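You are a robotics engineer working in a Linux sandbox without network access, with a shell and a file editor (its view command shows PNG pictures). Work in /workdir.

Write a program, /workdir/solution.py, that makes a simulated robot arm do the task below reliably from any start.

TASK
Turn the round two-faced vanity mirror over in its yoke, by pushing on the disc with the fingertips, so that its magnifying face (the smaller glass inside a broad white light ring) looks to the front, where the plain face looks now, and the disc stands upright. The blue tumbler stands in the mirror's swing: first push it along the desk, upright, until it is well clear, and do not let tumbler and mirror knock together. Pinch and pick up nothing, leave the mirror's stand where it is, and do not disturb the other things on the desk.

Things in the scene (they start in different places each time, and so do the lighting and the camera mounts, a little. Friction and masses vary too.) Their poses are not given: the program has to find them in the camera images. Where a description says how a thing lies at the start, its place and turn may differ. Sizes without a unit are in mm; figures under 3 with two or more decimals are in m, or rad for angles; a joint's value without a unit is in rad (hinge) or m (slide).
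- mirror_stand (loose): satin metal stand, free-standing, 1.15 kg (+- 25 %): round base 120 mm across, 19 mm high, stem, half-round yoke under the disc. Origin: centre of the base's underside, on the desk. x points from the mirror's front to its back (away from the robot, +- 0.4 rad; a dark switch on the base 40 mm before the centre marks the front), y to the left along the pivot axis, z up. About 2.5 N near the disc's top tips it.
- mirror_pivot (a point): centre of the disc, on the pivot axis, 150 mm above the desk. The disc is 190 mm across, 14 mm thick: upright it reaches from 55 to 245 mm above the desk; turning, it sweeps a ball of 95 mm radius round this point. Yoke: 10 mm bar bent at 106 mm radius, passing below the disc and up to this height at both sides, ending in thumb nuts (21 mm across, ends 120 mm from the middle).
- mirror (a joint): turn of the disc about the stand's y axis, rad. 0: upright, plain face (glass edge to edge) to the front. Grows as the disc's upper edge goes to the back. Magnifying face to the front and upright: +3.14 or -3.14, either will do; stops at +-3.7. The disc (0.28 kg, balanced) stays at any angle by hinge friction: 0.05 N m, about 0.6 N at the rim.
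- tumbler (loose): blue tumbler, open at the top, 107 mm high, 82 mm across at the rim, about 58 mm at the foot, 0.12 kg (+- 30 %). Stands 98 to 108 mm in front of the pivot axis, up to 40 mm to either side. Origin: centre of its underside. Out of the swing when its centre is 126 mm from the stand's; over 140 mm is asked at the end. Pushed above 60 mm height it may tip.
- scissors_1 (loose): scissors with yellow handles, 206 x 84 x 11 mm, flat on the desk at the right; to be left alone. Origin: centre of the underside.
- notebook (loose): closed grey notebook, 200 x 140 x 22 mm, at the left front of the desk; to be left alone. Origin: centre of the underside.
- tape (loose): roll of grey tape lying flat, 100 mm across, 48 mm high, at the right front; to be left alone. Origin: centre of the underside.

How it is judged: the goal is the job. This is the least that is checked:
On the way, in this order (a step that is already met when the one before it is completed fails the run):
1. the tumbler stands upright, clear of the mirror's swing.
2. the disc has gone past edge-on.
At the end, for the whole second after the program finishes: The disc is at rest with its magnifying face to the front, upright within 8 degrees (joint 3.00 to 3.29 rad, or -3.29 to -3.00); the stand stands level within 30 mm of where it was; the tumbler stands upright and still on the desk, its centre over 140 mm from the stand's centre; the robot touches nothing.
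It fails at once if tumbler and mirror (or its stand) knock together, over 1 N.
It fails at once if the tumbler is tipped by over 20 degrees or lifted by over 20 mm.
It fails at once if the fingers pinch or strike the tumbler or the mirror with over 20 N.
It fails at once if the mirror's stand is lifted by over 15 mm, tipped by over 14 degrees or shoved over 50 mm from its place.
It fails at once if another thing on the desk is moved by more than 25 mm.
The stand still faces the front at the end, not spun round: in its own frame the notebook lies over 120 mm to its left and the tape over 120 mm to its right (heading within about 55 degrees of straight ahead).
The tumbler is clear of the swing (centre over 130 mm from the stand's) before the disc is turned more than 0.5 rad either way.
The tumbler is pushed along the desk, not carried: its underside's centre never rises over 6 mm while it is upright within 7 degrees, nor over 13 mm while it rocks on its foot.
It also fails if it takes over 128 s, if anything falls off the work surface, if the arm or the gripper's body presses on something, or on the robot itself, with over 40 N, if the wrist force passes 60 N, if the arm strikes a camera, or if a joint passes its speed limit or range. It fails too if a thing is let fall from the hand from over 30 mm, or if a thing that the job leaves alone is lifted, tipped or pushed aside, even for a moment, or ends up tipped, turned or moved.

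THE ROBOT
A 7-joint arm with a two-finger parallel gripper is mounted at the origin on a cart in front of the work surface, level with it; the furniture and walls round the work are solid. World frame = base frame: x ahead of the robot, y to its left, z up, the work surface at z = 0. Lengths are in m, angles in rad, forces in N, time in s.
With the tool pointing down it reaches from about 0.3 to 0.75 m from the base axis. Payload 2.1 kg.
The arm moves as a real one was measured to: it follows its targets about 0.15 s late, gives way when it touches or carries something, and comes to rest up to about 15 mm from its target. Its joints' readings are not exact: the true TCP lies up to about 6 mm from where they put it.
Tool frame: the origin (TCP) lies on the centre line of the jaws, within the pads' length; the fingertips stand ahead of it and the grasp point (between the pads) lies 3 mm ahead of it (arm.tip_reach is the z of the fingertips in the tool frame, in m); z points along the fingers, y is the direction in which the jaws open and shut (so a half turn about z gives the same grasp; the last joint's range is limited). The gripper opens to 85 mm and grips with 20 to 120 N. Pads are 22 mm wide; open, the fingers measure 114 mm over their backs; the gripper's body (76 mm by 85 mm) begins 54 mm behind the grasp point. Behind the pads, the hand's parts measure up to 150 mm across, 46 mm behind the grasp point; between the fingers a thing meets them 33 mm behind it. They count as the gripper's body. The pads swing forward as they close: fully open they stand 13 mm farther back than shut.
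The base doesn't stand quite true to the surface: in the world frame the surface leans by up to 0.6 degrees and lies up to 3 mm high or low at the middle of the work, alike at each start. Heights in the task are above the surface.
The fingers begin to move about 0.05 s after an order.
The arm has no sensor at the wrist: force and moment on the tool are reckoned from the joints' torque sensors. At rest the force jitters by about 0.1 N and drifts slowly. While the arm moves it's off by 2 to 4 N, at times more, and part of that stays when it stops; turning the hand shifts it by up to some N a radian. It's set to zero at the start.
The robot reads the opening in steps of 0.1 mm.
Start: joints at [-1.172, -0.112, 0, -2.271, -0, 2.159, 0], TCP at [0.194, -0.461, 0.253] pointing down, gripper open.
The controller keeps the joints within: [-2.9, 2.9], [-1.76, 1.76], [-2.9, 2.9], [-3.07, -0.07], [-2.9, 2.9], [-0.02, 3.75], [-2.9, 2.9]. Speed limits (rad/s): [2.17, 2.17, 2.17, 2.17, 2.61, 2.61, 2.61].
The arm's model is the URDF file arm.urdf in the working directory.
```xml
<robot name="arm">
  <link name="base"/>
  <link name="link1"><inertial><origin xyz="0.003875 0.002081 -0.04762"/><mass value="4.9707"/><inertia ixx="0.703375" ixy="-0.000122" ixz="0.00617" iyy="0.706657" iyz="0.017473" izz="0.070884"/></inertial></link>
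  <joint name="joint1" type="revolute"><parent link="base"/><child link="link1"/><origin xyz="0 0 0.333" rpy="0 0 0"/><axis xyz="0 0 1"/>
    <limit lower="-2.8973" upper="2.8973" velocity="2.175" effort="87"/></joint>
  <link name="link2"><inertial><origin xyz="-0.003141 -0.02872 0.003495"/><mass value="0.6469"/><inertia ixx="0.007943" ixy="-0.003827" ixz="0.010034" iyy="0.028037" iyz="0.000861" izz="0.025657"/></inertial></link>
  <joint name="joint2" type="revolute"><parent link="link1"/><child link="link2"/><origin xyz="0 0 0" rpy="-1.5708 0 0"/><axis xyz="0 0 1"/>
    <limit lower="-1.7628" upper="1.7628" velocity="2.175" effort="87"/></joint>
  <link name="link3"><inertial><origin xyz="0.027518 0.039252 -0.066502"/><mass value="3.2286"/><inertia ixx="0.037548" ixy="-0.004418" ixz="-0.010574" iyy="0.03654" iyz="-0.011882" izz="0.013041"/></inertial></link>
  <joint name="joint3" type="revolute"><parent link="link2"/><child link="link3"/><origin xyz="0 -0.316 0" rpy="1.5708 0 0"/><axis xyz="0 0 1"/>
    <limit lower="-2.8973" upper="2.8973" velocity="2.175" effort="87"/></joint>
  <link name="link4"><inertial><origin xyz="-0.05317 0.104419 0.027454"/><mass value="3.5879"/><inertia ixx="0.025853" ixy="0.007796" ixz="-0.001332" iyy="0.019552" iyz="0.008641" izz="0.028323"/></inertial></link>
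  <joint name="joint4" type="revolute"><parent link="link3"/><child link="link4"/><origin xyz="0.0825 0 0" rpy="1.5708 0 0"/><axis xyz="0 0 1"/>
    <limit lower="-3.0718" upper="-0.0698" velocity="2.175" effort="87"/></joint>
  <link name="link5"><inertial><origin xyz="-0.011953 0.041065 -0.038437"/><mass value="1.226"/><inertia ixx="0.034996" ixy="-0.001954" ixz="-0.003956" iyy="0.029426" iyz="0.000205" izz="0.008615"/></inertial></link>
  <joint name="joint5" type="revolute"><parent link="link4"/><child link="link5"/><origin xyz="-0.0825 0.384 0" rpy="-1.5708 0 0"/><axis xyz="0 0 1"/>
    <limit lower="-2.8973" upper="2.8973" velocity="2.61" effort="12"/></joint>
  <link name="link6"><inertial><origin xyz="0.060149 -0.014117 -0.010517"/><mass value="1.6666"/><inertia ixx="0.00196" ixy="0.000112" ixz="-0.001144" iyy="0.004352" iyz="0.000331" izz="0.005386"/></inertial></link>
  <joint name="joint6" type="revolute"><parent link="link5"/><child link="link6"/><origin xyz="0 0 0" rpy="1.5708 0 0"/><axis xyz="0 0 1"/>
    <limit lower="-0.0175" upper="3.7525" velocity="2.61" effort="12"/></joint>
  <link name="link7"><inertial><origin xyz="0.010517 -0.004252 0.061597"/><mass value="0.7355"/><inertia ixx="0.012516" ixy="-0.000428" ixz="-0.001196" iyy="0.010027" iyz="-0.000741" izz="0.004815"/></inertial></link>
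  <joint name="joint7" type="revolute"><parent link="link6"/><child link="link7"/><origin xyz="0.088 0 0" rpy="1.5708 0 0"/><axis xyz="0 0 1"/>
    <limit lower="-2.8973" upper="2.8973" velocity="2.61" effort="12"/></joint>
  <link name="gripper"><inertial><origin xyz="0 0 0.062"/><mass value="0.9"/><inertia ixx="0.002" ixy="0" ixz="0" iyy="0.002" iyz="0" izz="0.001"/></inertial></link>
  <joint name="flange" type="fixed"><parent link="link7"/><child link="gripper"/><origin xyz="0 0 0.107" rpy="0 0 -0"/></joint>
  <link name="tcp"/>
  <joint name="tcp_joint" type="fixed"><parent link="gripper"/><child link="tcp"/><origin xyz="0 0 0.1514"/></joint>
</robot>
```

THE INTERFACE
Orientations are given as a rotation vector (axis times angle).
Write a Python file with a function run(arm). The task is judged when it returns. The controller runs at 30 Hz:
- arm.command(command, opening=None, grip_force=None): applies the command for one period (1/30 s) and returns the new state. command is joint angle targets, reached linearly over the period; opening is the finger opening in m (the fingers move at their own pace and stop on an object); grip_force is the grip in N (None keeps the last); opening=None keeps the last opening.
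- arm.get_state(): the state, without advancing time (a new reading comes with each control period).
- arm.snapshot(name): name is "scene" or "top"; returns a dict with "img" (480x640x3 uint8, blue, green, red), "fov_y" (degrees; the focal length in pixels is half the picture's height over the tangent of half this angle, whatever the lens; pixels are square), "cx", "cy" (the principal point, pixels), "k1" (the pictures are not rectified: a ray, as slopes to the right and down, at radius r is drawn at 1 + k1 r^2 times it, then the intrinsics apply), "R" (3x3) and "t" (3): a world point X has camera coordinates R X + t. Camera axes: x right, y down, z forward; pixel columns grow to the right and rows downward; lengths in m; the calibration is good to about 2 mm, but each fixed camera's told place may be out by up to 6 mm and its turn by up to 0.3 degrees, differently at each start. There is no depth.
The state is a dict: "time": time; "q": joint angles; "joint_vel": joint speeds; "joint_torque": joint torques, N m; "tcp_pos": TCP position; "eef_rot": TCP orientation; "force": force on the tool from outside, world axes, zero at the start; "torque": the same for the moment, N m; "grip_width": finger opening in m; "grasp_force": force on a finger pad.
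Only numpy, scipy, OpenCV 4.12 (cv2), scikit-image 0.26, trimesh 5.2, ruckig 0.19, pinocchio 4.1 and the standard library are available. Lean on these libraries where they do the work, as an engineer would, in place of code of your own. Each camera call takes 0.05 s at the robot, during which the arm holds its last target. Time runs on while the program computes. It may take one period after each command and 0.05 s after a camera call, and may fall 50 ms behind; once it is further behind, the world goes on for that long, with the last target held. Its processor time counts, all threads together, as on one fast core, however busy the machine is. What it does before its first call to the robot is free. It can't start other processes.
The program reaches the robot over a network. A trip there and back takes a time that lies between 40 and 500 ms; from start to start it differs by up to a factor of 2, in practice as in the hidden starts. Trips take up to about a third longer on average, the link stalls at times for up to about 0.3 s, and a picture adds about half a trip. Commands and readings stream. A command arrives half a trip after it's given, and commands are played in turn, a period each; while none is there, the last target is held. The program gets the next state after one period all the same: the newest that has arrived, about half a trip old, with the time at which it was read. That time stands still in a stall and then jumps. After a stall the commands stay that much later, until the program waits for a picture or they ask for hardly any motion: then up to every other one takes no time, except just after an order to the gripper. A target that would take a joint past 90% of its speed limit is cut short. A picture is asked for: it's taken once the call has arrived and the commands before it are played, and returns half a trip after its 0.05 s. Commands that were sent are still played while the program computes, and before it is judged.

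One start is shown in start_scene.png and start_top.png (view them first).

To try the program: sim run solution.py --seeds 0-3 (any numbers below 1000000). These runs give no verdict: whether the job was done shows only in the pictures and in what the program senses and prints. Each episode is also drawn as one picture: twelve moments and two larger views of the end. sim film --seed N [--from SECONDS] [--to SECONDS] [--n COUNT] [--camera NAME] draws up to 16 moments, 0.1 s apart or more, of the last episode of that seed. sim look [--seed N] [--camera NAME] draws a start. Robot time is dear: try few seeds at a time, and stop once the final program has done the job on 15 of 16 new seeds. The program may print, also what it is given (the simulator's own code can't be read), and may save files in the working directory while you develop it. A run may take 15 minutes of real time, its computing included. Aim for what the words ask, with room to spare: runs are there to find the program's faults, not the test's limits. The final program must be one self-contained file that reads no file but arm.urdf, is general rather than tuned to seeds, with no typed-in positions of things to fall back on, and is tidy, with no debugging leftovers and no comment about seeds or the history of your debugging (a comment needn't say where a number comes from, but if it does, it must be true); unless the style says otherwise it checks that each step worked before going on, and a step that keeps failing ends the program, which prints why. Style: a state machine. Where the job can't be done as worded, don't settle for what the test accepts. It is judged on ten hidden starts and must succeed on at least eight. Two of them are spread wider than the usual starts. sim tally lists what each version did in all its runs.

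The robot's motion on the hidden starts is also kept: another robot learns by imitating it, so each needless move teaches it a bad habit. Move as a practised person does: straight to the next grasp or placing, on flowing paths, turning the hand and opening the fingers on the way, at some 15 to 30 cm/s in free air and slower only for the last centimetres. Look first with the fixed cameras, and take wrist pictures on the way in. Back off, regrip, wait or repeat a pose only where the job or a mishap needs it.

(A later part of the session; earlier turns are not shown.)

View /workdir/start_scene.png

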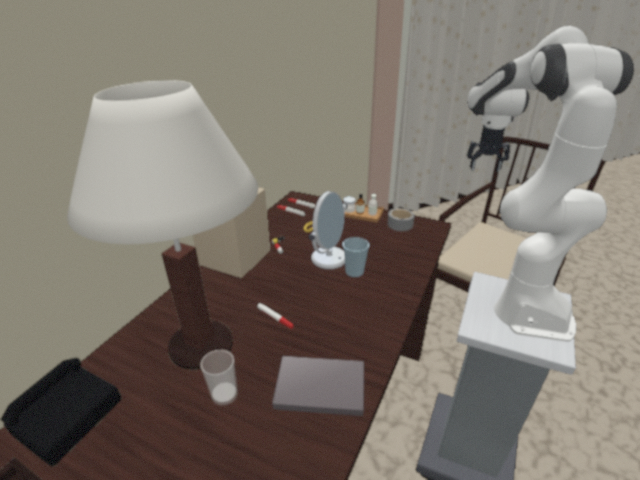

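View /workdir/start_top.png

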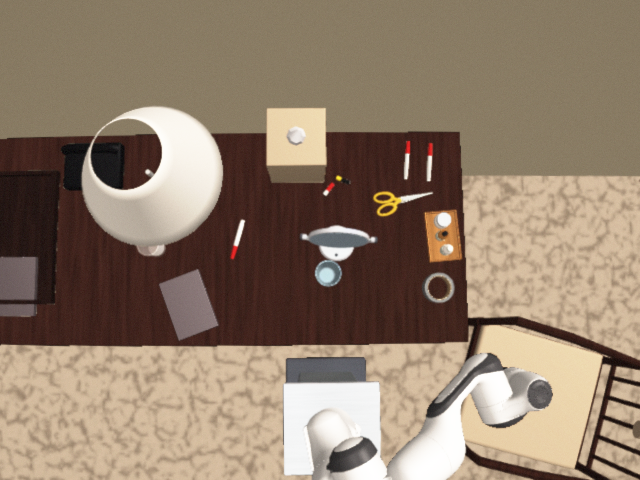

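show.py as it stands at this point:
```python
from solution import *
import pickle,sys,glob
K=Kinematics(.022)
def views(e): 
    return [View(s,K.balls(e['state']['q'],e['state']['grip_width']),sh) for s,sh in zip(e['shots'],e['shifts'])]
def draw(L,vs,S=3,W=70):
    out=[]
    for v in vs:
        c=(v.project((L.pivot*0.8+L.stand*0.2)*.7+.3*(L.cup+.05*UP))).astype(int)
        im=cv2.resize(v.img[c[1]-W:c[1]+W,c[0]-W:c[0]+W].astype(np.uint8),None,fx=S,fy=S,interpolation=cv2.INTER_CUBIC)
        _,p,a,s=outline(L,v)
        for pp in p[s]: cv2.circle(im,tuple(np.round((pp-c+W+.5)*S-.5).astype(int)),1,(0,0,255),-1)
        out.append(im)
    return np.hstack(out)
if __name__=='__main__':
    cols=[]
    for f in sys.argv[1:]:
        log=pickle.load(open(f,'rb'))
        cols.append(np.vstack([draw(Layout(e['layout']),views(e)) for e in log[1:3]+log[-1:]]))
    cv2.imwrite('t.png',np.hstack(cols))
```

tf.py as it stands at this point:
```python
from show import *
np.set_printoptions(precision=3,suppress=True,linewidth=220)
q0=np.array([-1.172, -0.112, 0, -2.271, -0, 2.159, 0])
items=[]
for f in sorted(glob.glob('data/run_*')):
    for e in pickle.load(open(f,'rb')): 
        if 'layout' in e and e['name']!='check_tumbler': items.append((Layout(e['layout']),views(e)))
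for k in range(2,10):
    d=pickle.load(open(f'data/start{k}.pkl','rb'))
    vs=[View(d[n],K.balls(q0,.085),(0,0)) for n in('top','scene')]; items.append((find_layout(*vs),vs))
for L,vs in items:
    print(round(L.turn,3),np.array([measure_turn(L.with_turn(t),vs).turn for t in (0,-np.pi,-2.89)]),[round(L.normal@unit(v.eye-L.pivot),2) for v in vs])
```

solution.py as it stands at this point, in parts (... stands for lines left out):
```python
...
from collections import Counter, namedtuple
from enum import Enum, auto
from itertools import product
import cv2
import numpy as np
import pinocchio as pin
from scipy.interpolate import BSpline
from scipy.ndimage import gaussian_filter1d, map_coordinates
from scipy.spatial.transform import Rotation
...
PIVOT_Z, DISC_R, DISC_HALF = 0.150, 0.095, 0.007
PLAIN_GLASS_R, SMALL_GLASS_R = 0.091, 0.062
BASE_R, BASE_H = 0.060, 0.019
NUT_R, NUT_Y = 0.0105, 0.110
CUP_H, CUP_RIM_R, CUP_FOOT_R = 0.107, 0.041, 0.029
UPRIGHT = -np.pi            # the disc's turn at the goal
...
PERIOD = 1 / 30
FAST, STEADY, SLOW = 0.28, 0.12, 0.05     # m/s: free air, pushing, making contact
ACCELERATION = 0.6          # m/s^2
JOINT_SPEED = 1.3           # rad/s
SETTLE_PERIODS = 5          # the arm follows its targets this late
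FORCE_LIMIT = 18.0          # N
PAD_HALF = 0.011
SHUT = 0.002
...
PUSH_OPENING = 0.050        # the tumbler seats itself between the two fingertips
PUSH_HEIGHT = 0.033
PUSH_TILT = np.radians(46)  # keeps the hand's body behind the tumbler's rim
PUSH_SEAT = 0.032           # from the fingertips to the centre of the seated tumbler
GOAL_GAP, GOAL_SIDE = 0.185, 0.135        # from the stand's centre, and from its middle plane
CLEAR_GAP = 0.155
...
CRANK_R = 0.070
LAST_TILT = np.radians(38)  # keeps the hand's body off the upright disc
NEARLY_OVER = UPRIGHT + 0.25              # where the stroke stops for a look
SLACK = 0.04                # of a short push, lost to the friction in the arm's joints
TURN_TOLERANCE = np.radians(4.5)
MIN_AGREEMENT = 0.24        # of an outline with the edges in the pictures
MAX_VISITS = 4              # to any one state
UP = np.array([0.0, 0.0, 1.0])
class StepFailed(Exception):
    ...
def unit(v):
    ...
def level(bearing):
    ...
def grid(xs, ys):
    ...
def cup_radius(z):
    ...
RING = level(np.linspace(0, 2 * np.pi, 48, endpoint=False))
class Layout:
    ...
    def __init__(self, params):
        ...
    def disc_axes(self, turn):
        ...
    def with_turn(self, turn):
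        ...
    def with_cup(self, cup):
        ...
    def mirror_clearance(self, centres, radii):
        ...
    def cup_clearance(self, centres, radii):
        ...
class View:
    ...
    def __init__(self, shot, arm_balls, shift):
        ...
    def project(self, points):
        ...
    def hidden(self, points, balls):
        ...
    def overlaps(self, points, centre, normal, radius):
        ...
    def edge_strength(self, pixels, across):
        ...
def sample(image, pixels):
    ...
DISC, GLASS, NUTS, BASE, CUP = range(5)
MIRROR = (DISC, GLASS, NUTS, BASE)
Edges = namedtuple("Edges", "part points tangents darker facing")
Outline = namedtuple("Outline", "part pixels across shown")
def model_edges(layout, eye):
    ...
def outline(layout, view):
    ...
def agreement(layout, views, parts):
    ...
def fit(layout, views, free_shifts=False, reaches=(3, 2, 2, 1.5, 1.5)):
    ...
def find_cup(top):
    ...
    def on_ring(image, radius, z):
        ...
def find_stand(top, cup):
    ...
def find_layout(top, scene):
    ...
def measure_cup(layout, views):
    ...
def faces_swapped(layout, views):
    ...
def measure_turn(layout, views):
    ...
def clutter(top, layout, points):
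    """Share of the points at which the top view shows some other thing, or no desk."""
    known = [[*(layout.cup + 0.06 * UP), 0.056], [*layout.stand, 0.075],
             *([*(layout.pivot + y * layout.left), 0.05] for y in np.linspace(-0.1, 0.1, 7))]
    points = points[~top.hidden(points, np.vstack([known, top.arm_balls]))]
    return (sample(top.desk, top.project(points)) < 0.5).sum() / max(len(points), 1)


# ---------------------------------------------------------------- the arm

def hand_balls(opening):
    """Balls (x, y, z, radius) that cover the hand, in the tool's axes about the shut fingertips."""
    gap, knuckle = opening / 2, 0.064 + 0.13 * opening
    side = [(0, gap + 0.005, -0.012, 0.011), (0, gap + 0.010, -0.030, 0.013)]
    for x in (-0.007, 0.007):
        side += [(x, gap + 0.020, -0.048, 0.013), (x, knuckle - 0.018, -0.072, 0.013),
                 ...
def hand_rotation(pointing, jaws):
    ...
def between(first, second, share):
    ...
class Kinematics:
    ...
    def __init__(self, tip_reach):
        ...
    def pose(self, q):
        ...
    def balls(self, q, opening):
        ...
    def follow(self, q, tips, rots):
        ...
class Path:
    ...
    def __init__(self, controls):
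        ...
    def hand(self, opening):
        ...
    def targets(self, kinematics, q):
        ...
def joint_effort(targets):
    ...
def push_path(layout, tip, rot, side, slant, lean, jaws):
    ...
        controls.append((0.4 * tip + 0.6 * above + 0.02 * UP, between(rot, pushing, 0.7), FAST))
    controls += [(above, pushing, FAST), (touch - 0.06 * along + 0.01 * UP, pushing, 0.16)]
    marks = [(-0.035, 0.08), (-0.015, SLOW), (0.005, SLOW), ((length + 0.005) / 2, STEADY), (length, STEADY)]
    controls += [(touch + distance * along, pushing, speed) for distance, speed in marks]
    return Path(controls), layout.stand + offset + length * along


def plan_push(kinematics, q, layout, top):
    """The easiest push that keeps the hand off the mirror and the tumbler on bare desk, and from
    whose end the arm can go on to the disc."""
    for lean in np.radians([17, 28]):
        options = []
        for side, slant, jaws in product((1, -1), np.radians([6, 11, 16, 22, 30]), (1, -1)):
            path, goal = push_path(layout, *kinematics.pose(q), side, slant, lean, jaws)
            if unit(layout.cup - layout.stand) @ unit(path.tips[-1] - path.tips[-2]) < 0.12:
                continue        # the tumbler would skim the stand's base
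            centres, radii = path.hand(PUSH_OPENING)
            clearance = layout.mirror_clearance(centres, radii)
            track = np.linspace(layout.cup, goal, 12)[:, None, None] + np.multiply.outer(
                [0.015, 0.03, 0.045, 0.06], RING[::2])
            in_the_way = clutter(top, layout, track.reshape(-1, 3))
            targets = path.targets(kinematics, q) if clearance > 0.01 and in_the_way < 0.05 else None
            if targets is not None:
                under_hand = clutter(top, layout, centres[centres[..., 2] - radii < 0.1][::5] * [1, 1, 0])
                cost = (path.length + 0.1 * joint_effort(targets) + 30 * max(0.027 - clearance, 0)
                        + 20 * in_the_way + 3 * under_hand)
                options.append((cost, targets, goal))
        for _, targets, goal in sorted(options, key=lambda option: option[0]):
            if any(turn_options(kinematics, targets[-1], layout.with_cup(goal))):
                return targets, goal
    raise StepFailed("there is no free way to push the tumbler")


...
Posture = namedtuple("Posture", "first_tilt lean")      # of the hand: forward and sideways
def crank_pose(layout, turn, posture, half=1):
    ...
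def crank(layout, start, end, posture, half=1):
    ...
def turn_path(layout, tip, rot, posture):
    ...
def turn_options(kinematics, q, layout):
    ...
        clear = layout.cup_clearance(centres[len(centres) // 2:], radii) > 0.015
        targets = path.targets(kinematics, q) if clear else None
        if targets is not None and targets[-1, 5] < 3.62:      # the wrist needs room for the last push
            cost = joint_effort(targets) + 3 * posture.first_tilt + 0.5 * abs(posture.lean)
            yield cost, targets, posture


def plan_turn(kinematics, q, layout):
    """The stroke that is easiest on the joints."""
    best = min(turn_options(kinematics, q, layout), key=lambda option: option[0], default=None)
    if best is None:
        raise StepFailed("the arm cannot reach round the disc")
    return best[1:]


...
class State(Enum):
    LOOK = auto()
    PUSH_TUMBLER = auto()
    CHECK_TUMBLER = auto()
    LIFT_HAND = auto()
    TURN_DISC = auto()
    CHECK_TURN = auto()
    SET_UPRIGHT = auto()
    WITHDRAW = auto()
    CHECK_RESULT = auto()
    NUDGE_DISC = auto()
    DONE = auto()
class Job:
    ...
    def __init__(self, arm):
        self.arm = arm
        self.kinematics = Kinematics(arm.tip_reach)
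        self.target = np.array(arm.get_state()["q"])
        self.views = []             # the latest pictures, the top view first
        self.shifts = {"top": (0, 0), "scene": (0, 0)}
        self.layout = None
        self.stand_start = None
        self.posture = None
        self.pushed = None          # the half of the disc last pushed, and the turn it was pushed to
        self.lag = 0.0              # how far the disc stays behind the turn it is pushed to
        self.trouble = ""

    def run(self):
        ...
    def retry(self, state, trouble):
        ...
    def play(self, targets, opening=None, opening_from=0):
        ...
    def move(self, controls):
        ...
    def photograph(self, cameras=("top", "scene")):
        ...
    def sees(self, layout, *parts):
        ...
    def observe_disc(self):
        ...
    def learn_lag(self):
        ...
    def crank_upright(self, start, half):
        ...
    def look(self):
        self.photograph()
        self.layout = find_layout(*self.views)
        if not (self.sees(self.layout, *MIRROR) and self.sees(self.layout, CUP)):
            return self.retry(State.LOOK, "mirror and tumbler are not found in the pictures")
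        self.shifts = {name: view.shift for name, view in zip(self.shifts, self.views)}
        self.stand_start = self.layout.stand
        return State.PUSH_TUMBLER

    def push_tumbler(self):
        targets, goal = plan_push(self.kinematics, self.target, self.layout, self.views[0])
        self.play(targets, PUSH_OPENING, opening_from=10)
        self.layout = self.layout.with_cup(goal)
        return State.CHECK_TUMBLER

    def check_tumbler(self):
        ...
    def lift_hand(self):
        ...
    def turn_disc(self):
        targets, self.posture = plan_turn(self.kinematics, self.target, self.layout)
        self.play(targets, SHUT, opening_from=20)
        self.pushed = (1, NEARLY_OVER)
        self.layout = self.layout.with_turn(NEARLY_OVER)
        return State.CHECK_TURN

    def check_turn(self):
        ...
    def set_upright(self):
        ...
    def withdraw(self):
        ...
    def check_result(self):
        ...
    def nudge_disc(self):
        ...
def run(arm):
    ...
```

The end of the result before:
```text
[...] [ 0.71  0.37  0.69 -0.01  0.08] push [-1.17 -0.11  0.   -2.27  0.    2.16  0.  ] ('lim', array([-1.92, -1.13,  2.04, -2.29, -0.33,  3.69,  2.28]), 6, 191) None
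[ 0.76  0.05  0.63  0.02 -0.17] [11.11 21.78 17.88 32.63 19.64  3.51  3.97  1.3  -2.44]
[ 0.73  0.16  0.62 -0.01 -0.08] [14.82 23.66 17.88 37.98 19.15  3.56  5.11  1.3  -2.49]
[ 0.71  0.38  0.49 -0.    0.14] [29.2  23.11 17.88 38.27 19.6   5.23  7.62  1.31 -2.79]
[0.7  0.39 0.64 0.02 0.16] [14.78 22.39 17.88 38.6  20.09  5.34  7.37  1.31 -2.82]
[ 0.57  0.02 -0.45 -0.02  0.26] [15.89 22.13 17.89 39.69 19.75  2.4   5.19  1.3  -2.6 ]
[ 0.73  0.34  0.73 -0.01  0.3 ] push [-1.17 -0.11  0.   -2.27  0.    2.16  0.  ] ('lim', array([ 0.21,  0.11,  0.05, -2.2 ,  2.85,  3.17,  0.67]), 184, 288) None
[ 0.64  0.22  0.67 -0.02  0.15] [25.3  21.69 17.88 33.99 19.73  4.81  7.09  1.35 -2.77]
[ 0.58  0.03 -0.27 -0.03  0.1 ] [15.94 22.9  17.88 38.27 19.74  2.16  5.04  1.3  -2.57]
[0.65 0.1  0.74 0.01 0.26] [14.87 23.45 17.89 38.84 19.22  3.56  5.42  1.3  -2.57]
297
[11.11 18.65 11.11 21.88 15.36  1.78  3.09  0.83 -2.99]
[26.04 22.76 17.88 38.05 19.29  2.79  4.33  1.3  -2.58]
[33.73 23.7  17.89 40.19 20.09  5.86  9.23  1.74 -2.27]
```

```bash
cd /workdir; python - <<'E'
s=open('solution.py').read()
def rep(a,b):
    global s
    assert s.count(a)==1,a
    s=s.replace(a,b)
rep('''# ---------------------------------------------------------------- the arm
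''','''class Overhang:
    """Big bright things that stand free in the top view, such as a lamp shade. Their height is
    not known, so the arm is best kept out of their outline altogether."""

    def __init__(self, top):
        self.top = top
        free = np.ones(top.grey.shape, np.uint8)
        bright = (top.grey > 165).astype(np.uint8)
        for contour in cv2.findContours(bright, cv2.RETR_EXTERNAL, cv2.CHAIN_APPROX_SIMPLE)[0]:
            x, y, width, height = cv2.boundingRect(contour)
            inside = min(x, y) > 0 and x + width < free.shape[1] and y + height < free.shape[0]
            if inside and cv2.contourArea(contour) > 7000:
                cv2.fillConvexPoly(free, cv2.convexHull(contour), 0)
        self.distance = cv2.distanceTransform(free, cv2.DIST_L2, 5) - cv2.distanceTransform(1 - free, cv2.DIST_L2, 5)

    def intrusion(self, kinematics, targets):
        """How far the arm reaches into such an outline on its way."""
        balls = np.vstack([kinematics.balls(q, PUSH_OPENING) for q in targets[::8]])
        pixel_size = np.linalg.norm(balls[:, :3] - self.top.eye, axis=1) / self.top.focal
        return max(0, (balls[:, 3] - pixel_size * sample(self.distance, self.top.project(balls[:, :3]))).max())


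# ---------------------------------------------------------------- the arm
''')
rep("def plan_push(kinematics, q, layout, top):","def plan_push(kinematics, q, layout, top, overhang):")
rep('''30 * max(0.027 - clearance, 0)
                        + 20 * in_the_way + 3 * under_hand)''','''50 * max(0.027 - clearance, 0)
                        + 20 * in_the_way + 3 * under_hand + 20 * overhang.intrusion(kinematics, targets))''')
rep('''def plan_turn(kinematics, q, layout):
    """The stroke that is easiest on the joints."""
    best = min(turn_options(kinematics, q, layout), key=lambda option: option[0], default=None)''','''def plan_turn(kinematics, q, layout, overhang):
    """The stroke that is easiest on the joints and stays away from what overhangs the desk."""
    best = min(turn_options(kinematics, q, layout), default=None,
               key=lambda option: option[0] + 100 * overhang.intrusion(kinematics, option[1]))''')
rep("self.layout, self.views[0])","self.layout, self.views[0], self.overhang)")
rep("plan_turn(self.kinematics, self.target, self.layout)","plan_turn(self.kinematics, self.target, self.layout, self.overhang)")
rep("        self.stand_start = None\n","        self.stand_start = None\n        self.overhang = None\n")
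rep("        self.stand_start = self.layout.stand\n","        self.stand_start = self.layout.stand\n        self.overhang = Overhang(self.views[0])\n")
open('solution.py','w').write(s)
E
cat > tl.py <<'E'
from show import *
import solution,time
from scipy.optimize import least_squares
np.set_printoptions(precision=3,suppress=True,linewidth=220)
q0=np.array([-1.172, -0.112, 0, -2.271, -0, 2.159, 0])
for k in range(10):
    d=pickle.load(open(f'data/start{k}.pkl','rb')); top=View(d['top'],K.balls(q0,.085),(0,0)); o=Overhang(top)
    m=o.distance<0; print(k,m.sum(),np.argwhere(m).mean(0),top.grey[60,400].round(),np.percentile(top.grey[m&(o.distance>-6)],[10,50]))
d=pickle.load(open(f'data/start0.pkl','rb')); top,sc=[View(d[n],K.balls(q0,.085),(0,0)) for n in('top','scene')]; o=Overhang(top)
def f(p):
    P=np.array([p[0],p[1],p[2]])+p[3]*RING; return sample(o.distance,top.project(P))
for z in (.25,.3,.35,.4,.45):
    r=least_squares(lambda p:f([p[0],p[1],z,p[2]]),[.7,.5,.18],diff_step=1e-2).x
    px=sc.project(np.array([r[0],r[1],z])+r[2]*RING); print(z,r,px.min(0),px.max(0))
cv2.imwrite('s.png',d['scene']['img'])
solution.clutter=lambda *a:0
rng=np.random.default_rng(0)
for i in range(30):
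    st=np.array([rng.uniform(.52,.71),rng.uniform(.0,.25),0]); h=min(np.arctan2(st[1],st[0])+rng.uniform(-.7,.7),.95); y0=rng.uniform(-.04,.02)
    L=Layout([*st[:2],h,0.1,*(st-.103*level(h)+y0*level(h+np.pi/2))[:2]]); t=time.process_time()
    T,g=plan_push(K,q0,L,None,o); T2,po=plan_turn(K,T[-1],L.with_cup(g),o)
    c=np.array([K.pose(q)[0]+hand_balls(.05)[:,:3]@K.pose(q)[1].T for q in T])
    print(st[:2],round(h,2),round(y0,3),np.sign((g-st)@L.left),np.array([o.intrusion(K,T),o.intrusion(K,T2),L.mirror_clearance(c,hand_balls(.05)[:,3]),time.process_time()-t]))
E
OMP_NUM_THREADS=1 python tl.py
```

View /workdir/s.png

```text
0 16285 [170.486 157.   ] 136.0 [138.422 188.615]
1 15660 [164.466 145.672] 116.0 [161.201 194.093]
/workdir/tl.py:8: RuntimeWarning: Mean of empty slice.
  m=o.distance<0; print(k,m.sum(),np.argwhere(m).mean(0),top.grey[60,400].round(),np.percentile(top.grey[m&(o.distance>-6)],[10,50]))
numpy/_core/_methods.py:136: RuntimeWarning: invalid value encountered in divide
  ret = um.true_divide(
Traceback (most recent call last):
  File "/workdir/tl.py", line 8, in <module>
    m=o.distance<0; print(k,m.sum(),np.argwhere(m).mean(0),top.grey[60,400].round(),np.percentile(top.grey[m&(o.distance>-6)],[10,50]))
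                                                                                    ~~~~~~~~~~~~~^^^^^^^^^^^^^^^^^^^^^^^^^^^^^^^^^^^^^
IndexError: index -1 is out of bounds for axis 0 with size 0
```

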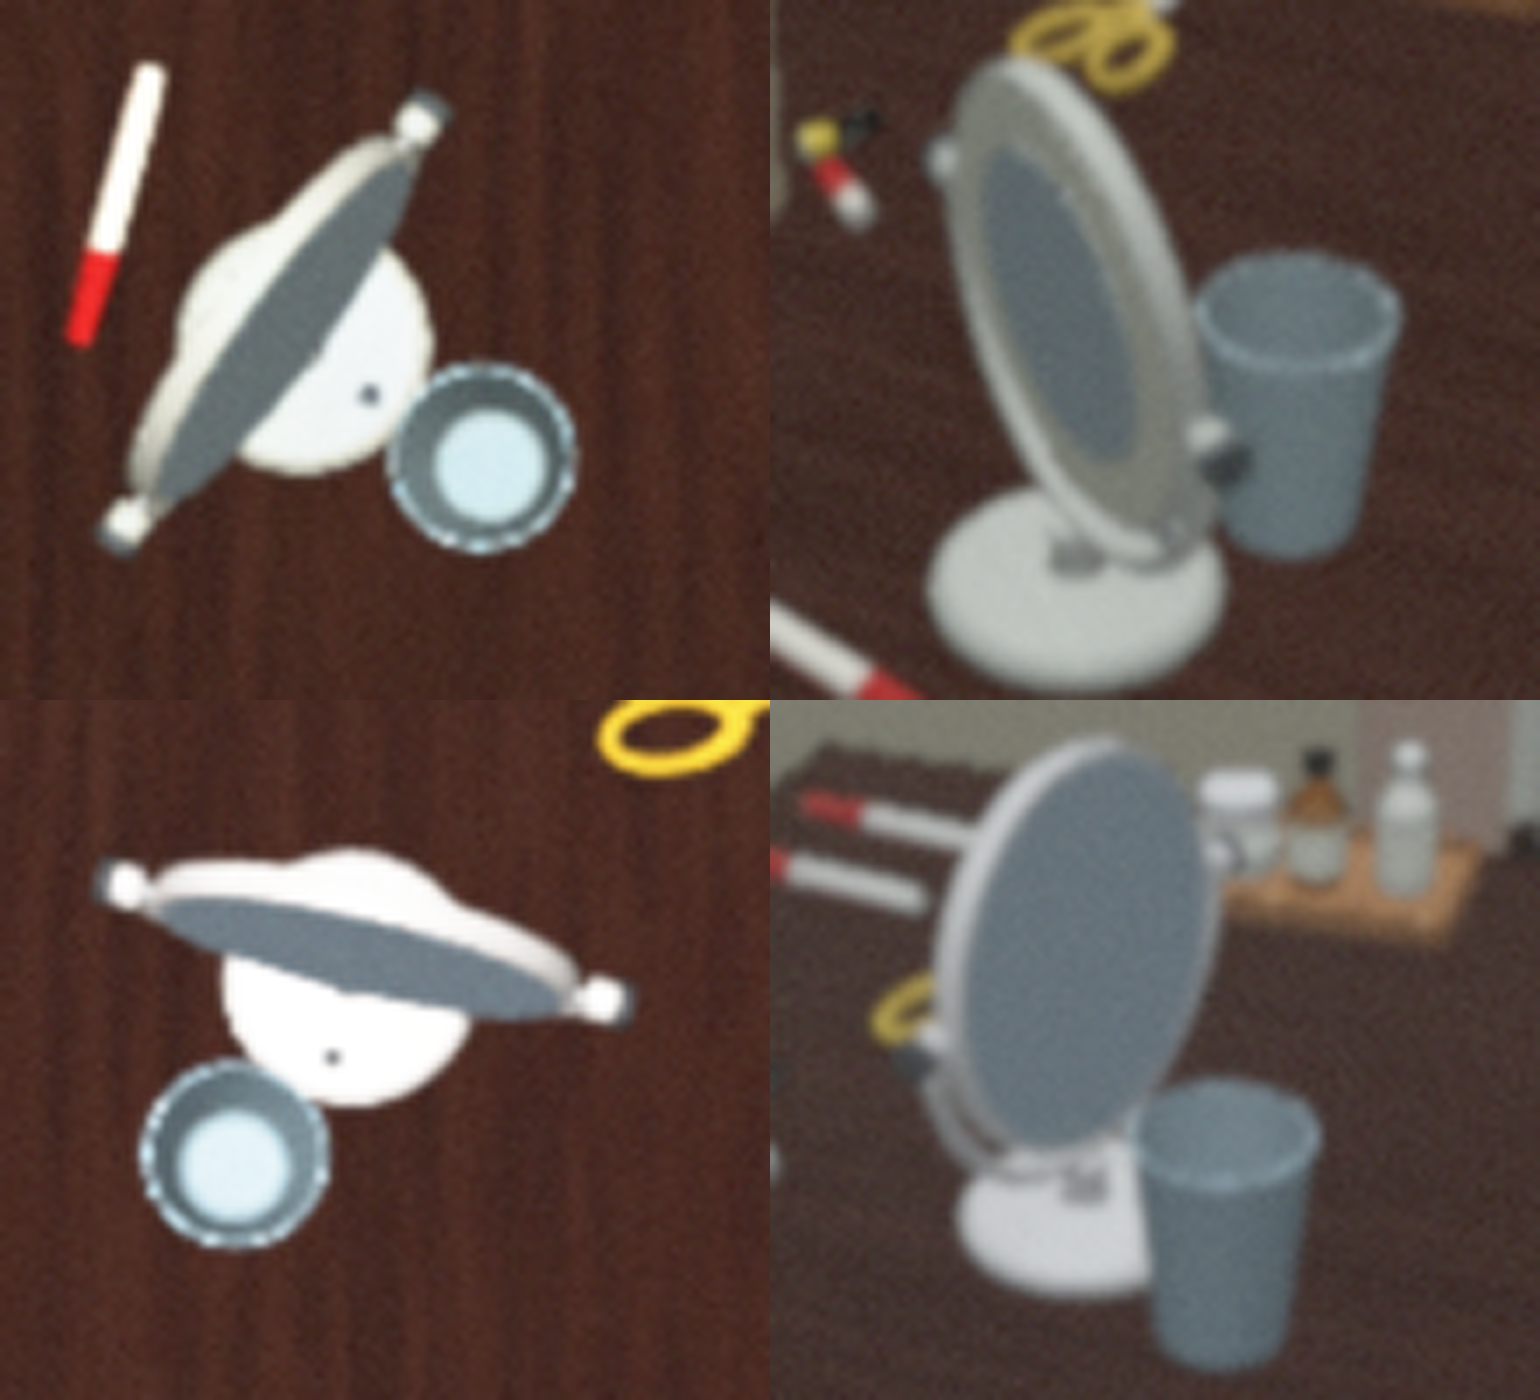

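```bash
cd /workdir; python - <<'E'
import pickle,cv2,numpy as np
T=[pickle.load(open(f'data/start{k}.pkl','rb'))['top']['img'][60:300,40:340] for k in range(10)]
for t in T: print(t[20,20],t[140,150])
A=np.vstack([np.hstack(T[:5]),np.hstack(T[5:])])
cv2.imwrite('t.png',np.vstack([A,cv2.cvtColor((A.mean(2)>165).astype(np.uint8)*255,cv2.COLOR_GRAY2BGR)]))
E
```

View /workdir/t.png

```text
[114 139 149] [203 216 221]
[ 95 117 131] [209 228 235]
[ 85 101 111] [151 161 169]
[112 127 139] [219 226 230]
[ 91 113 122] [215 226 231]
[ 85 103 113] [229 239 245]
[ 97 114 120] [209 214 217]
[ 91 110 118] [226 233 237]
[ 89 111 126] [190 211 228]
[ 96 113 120] [210 217 225]
```

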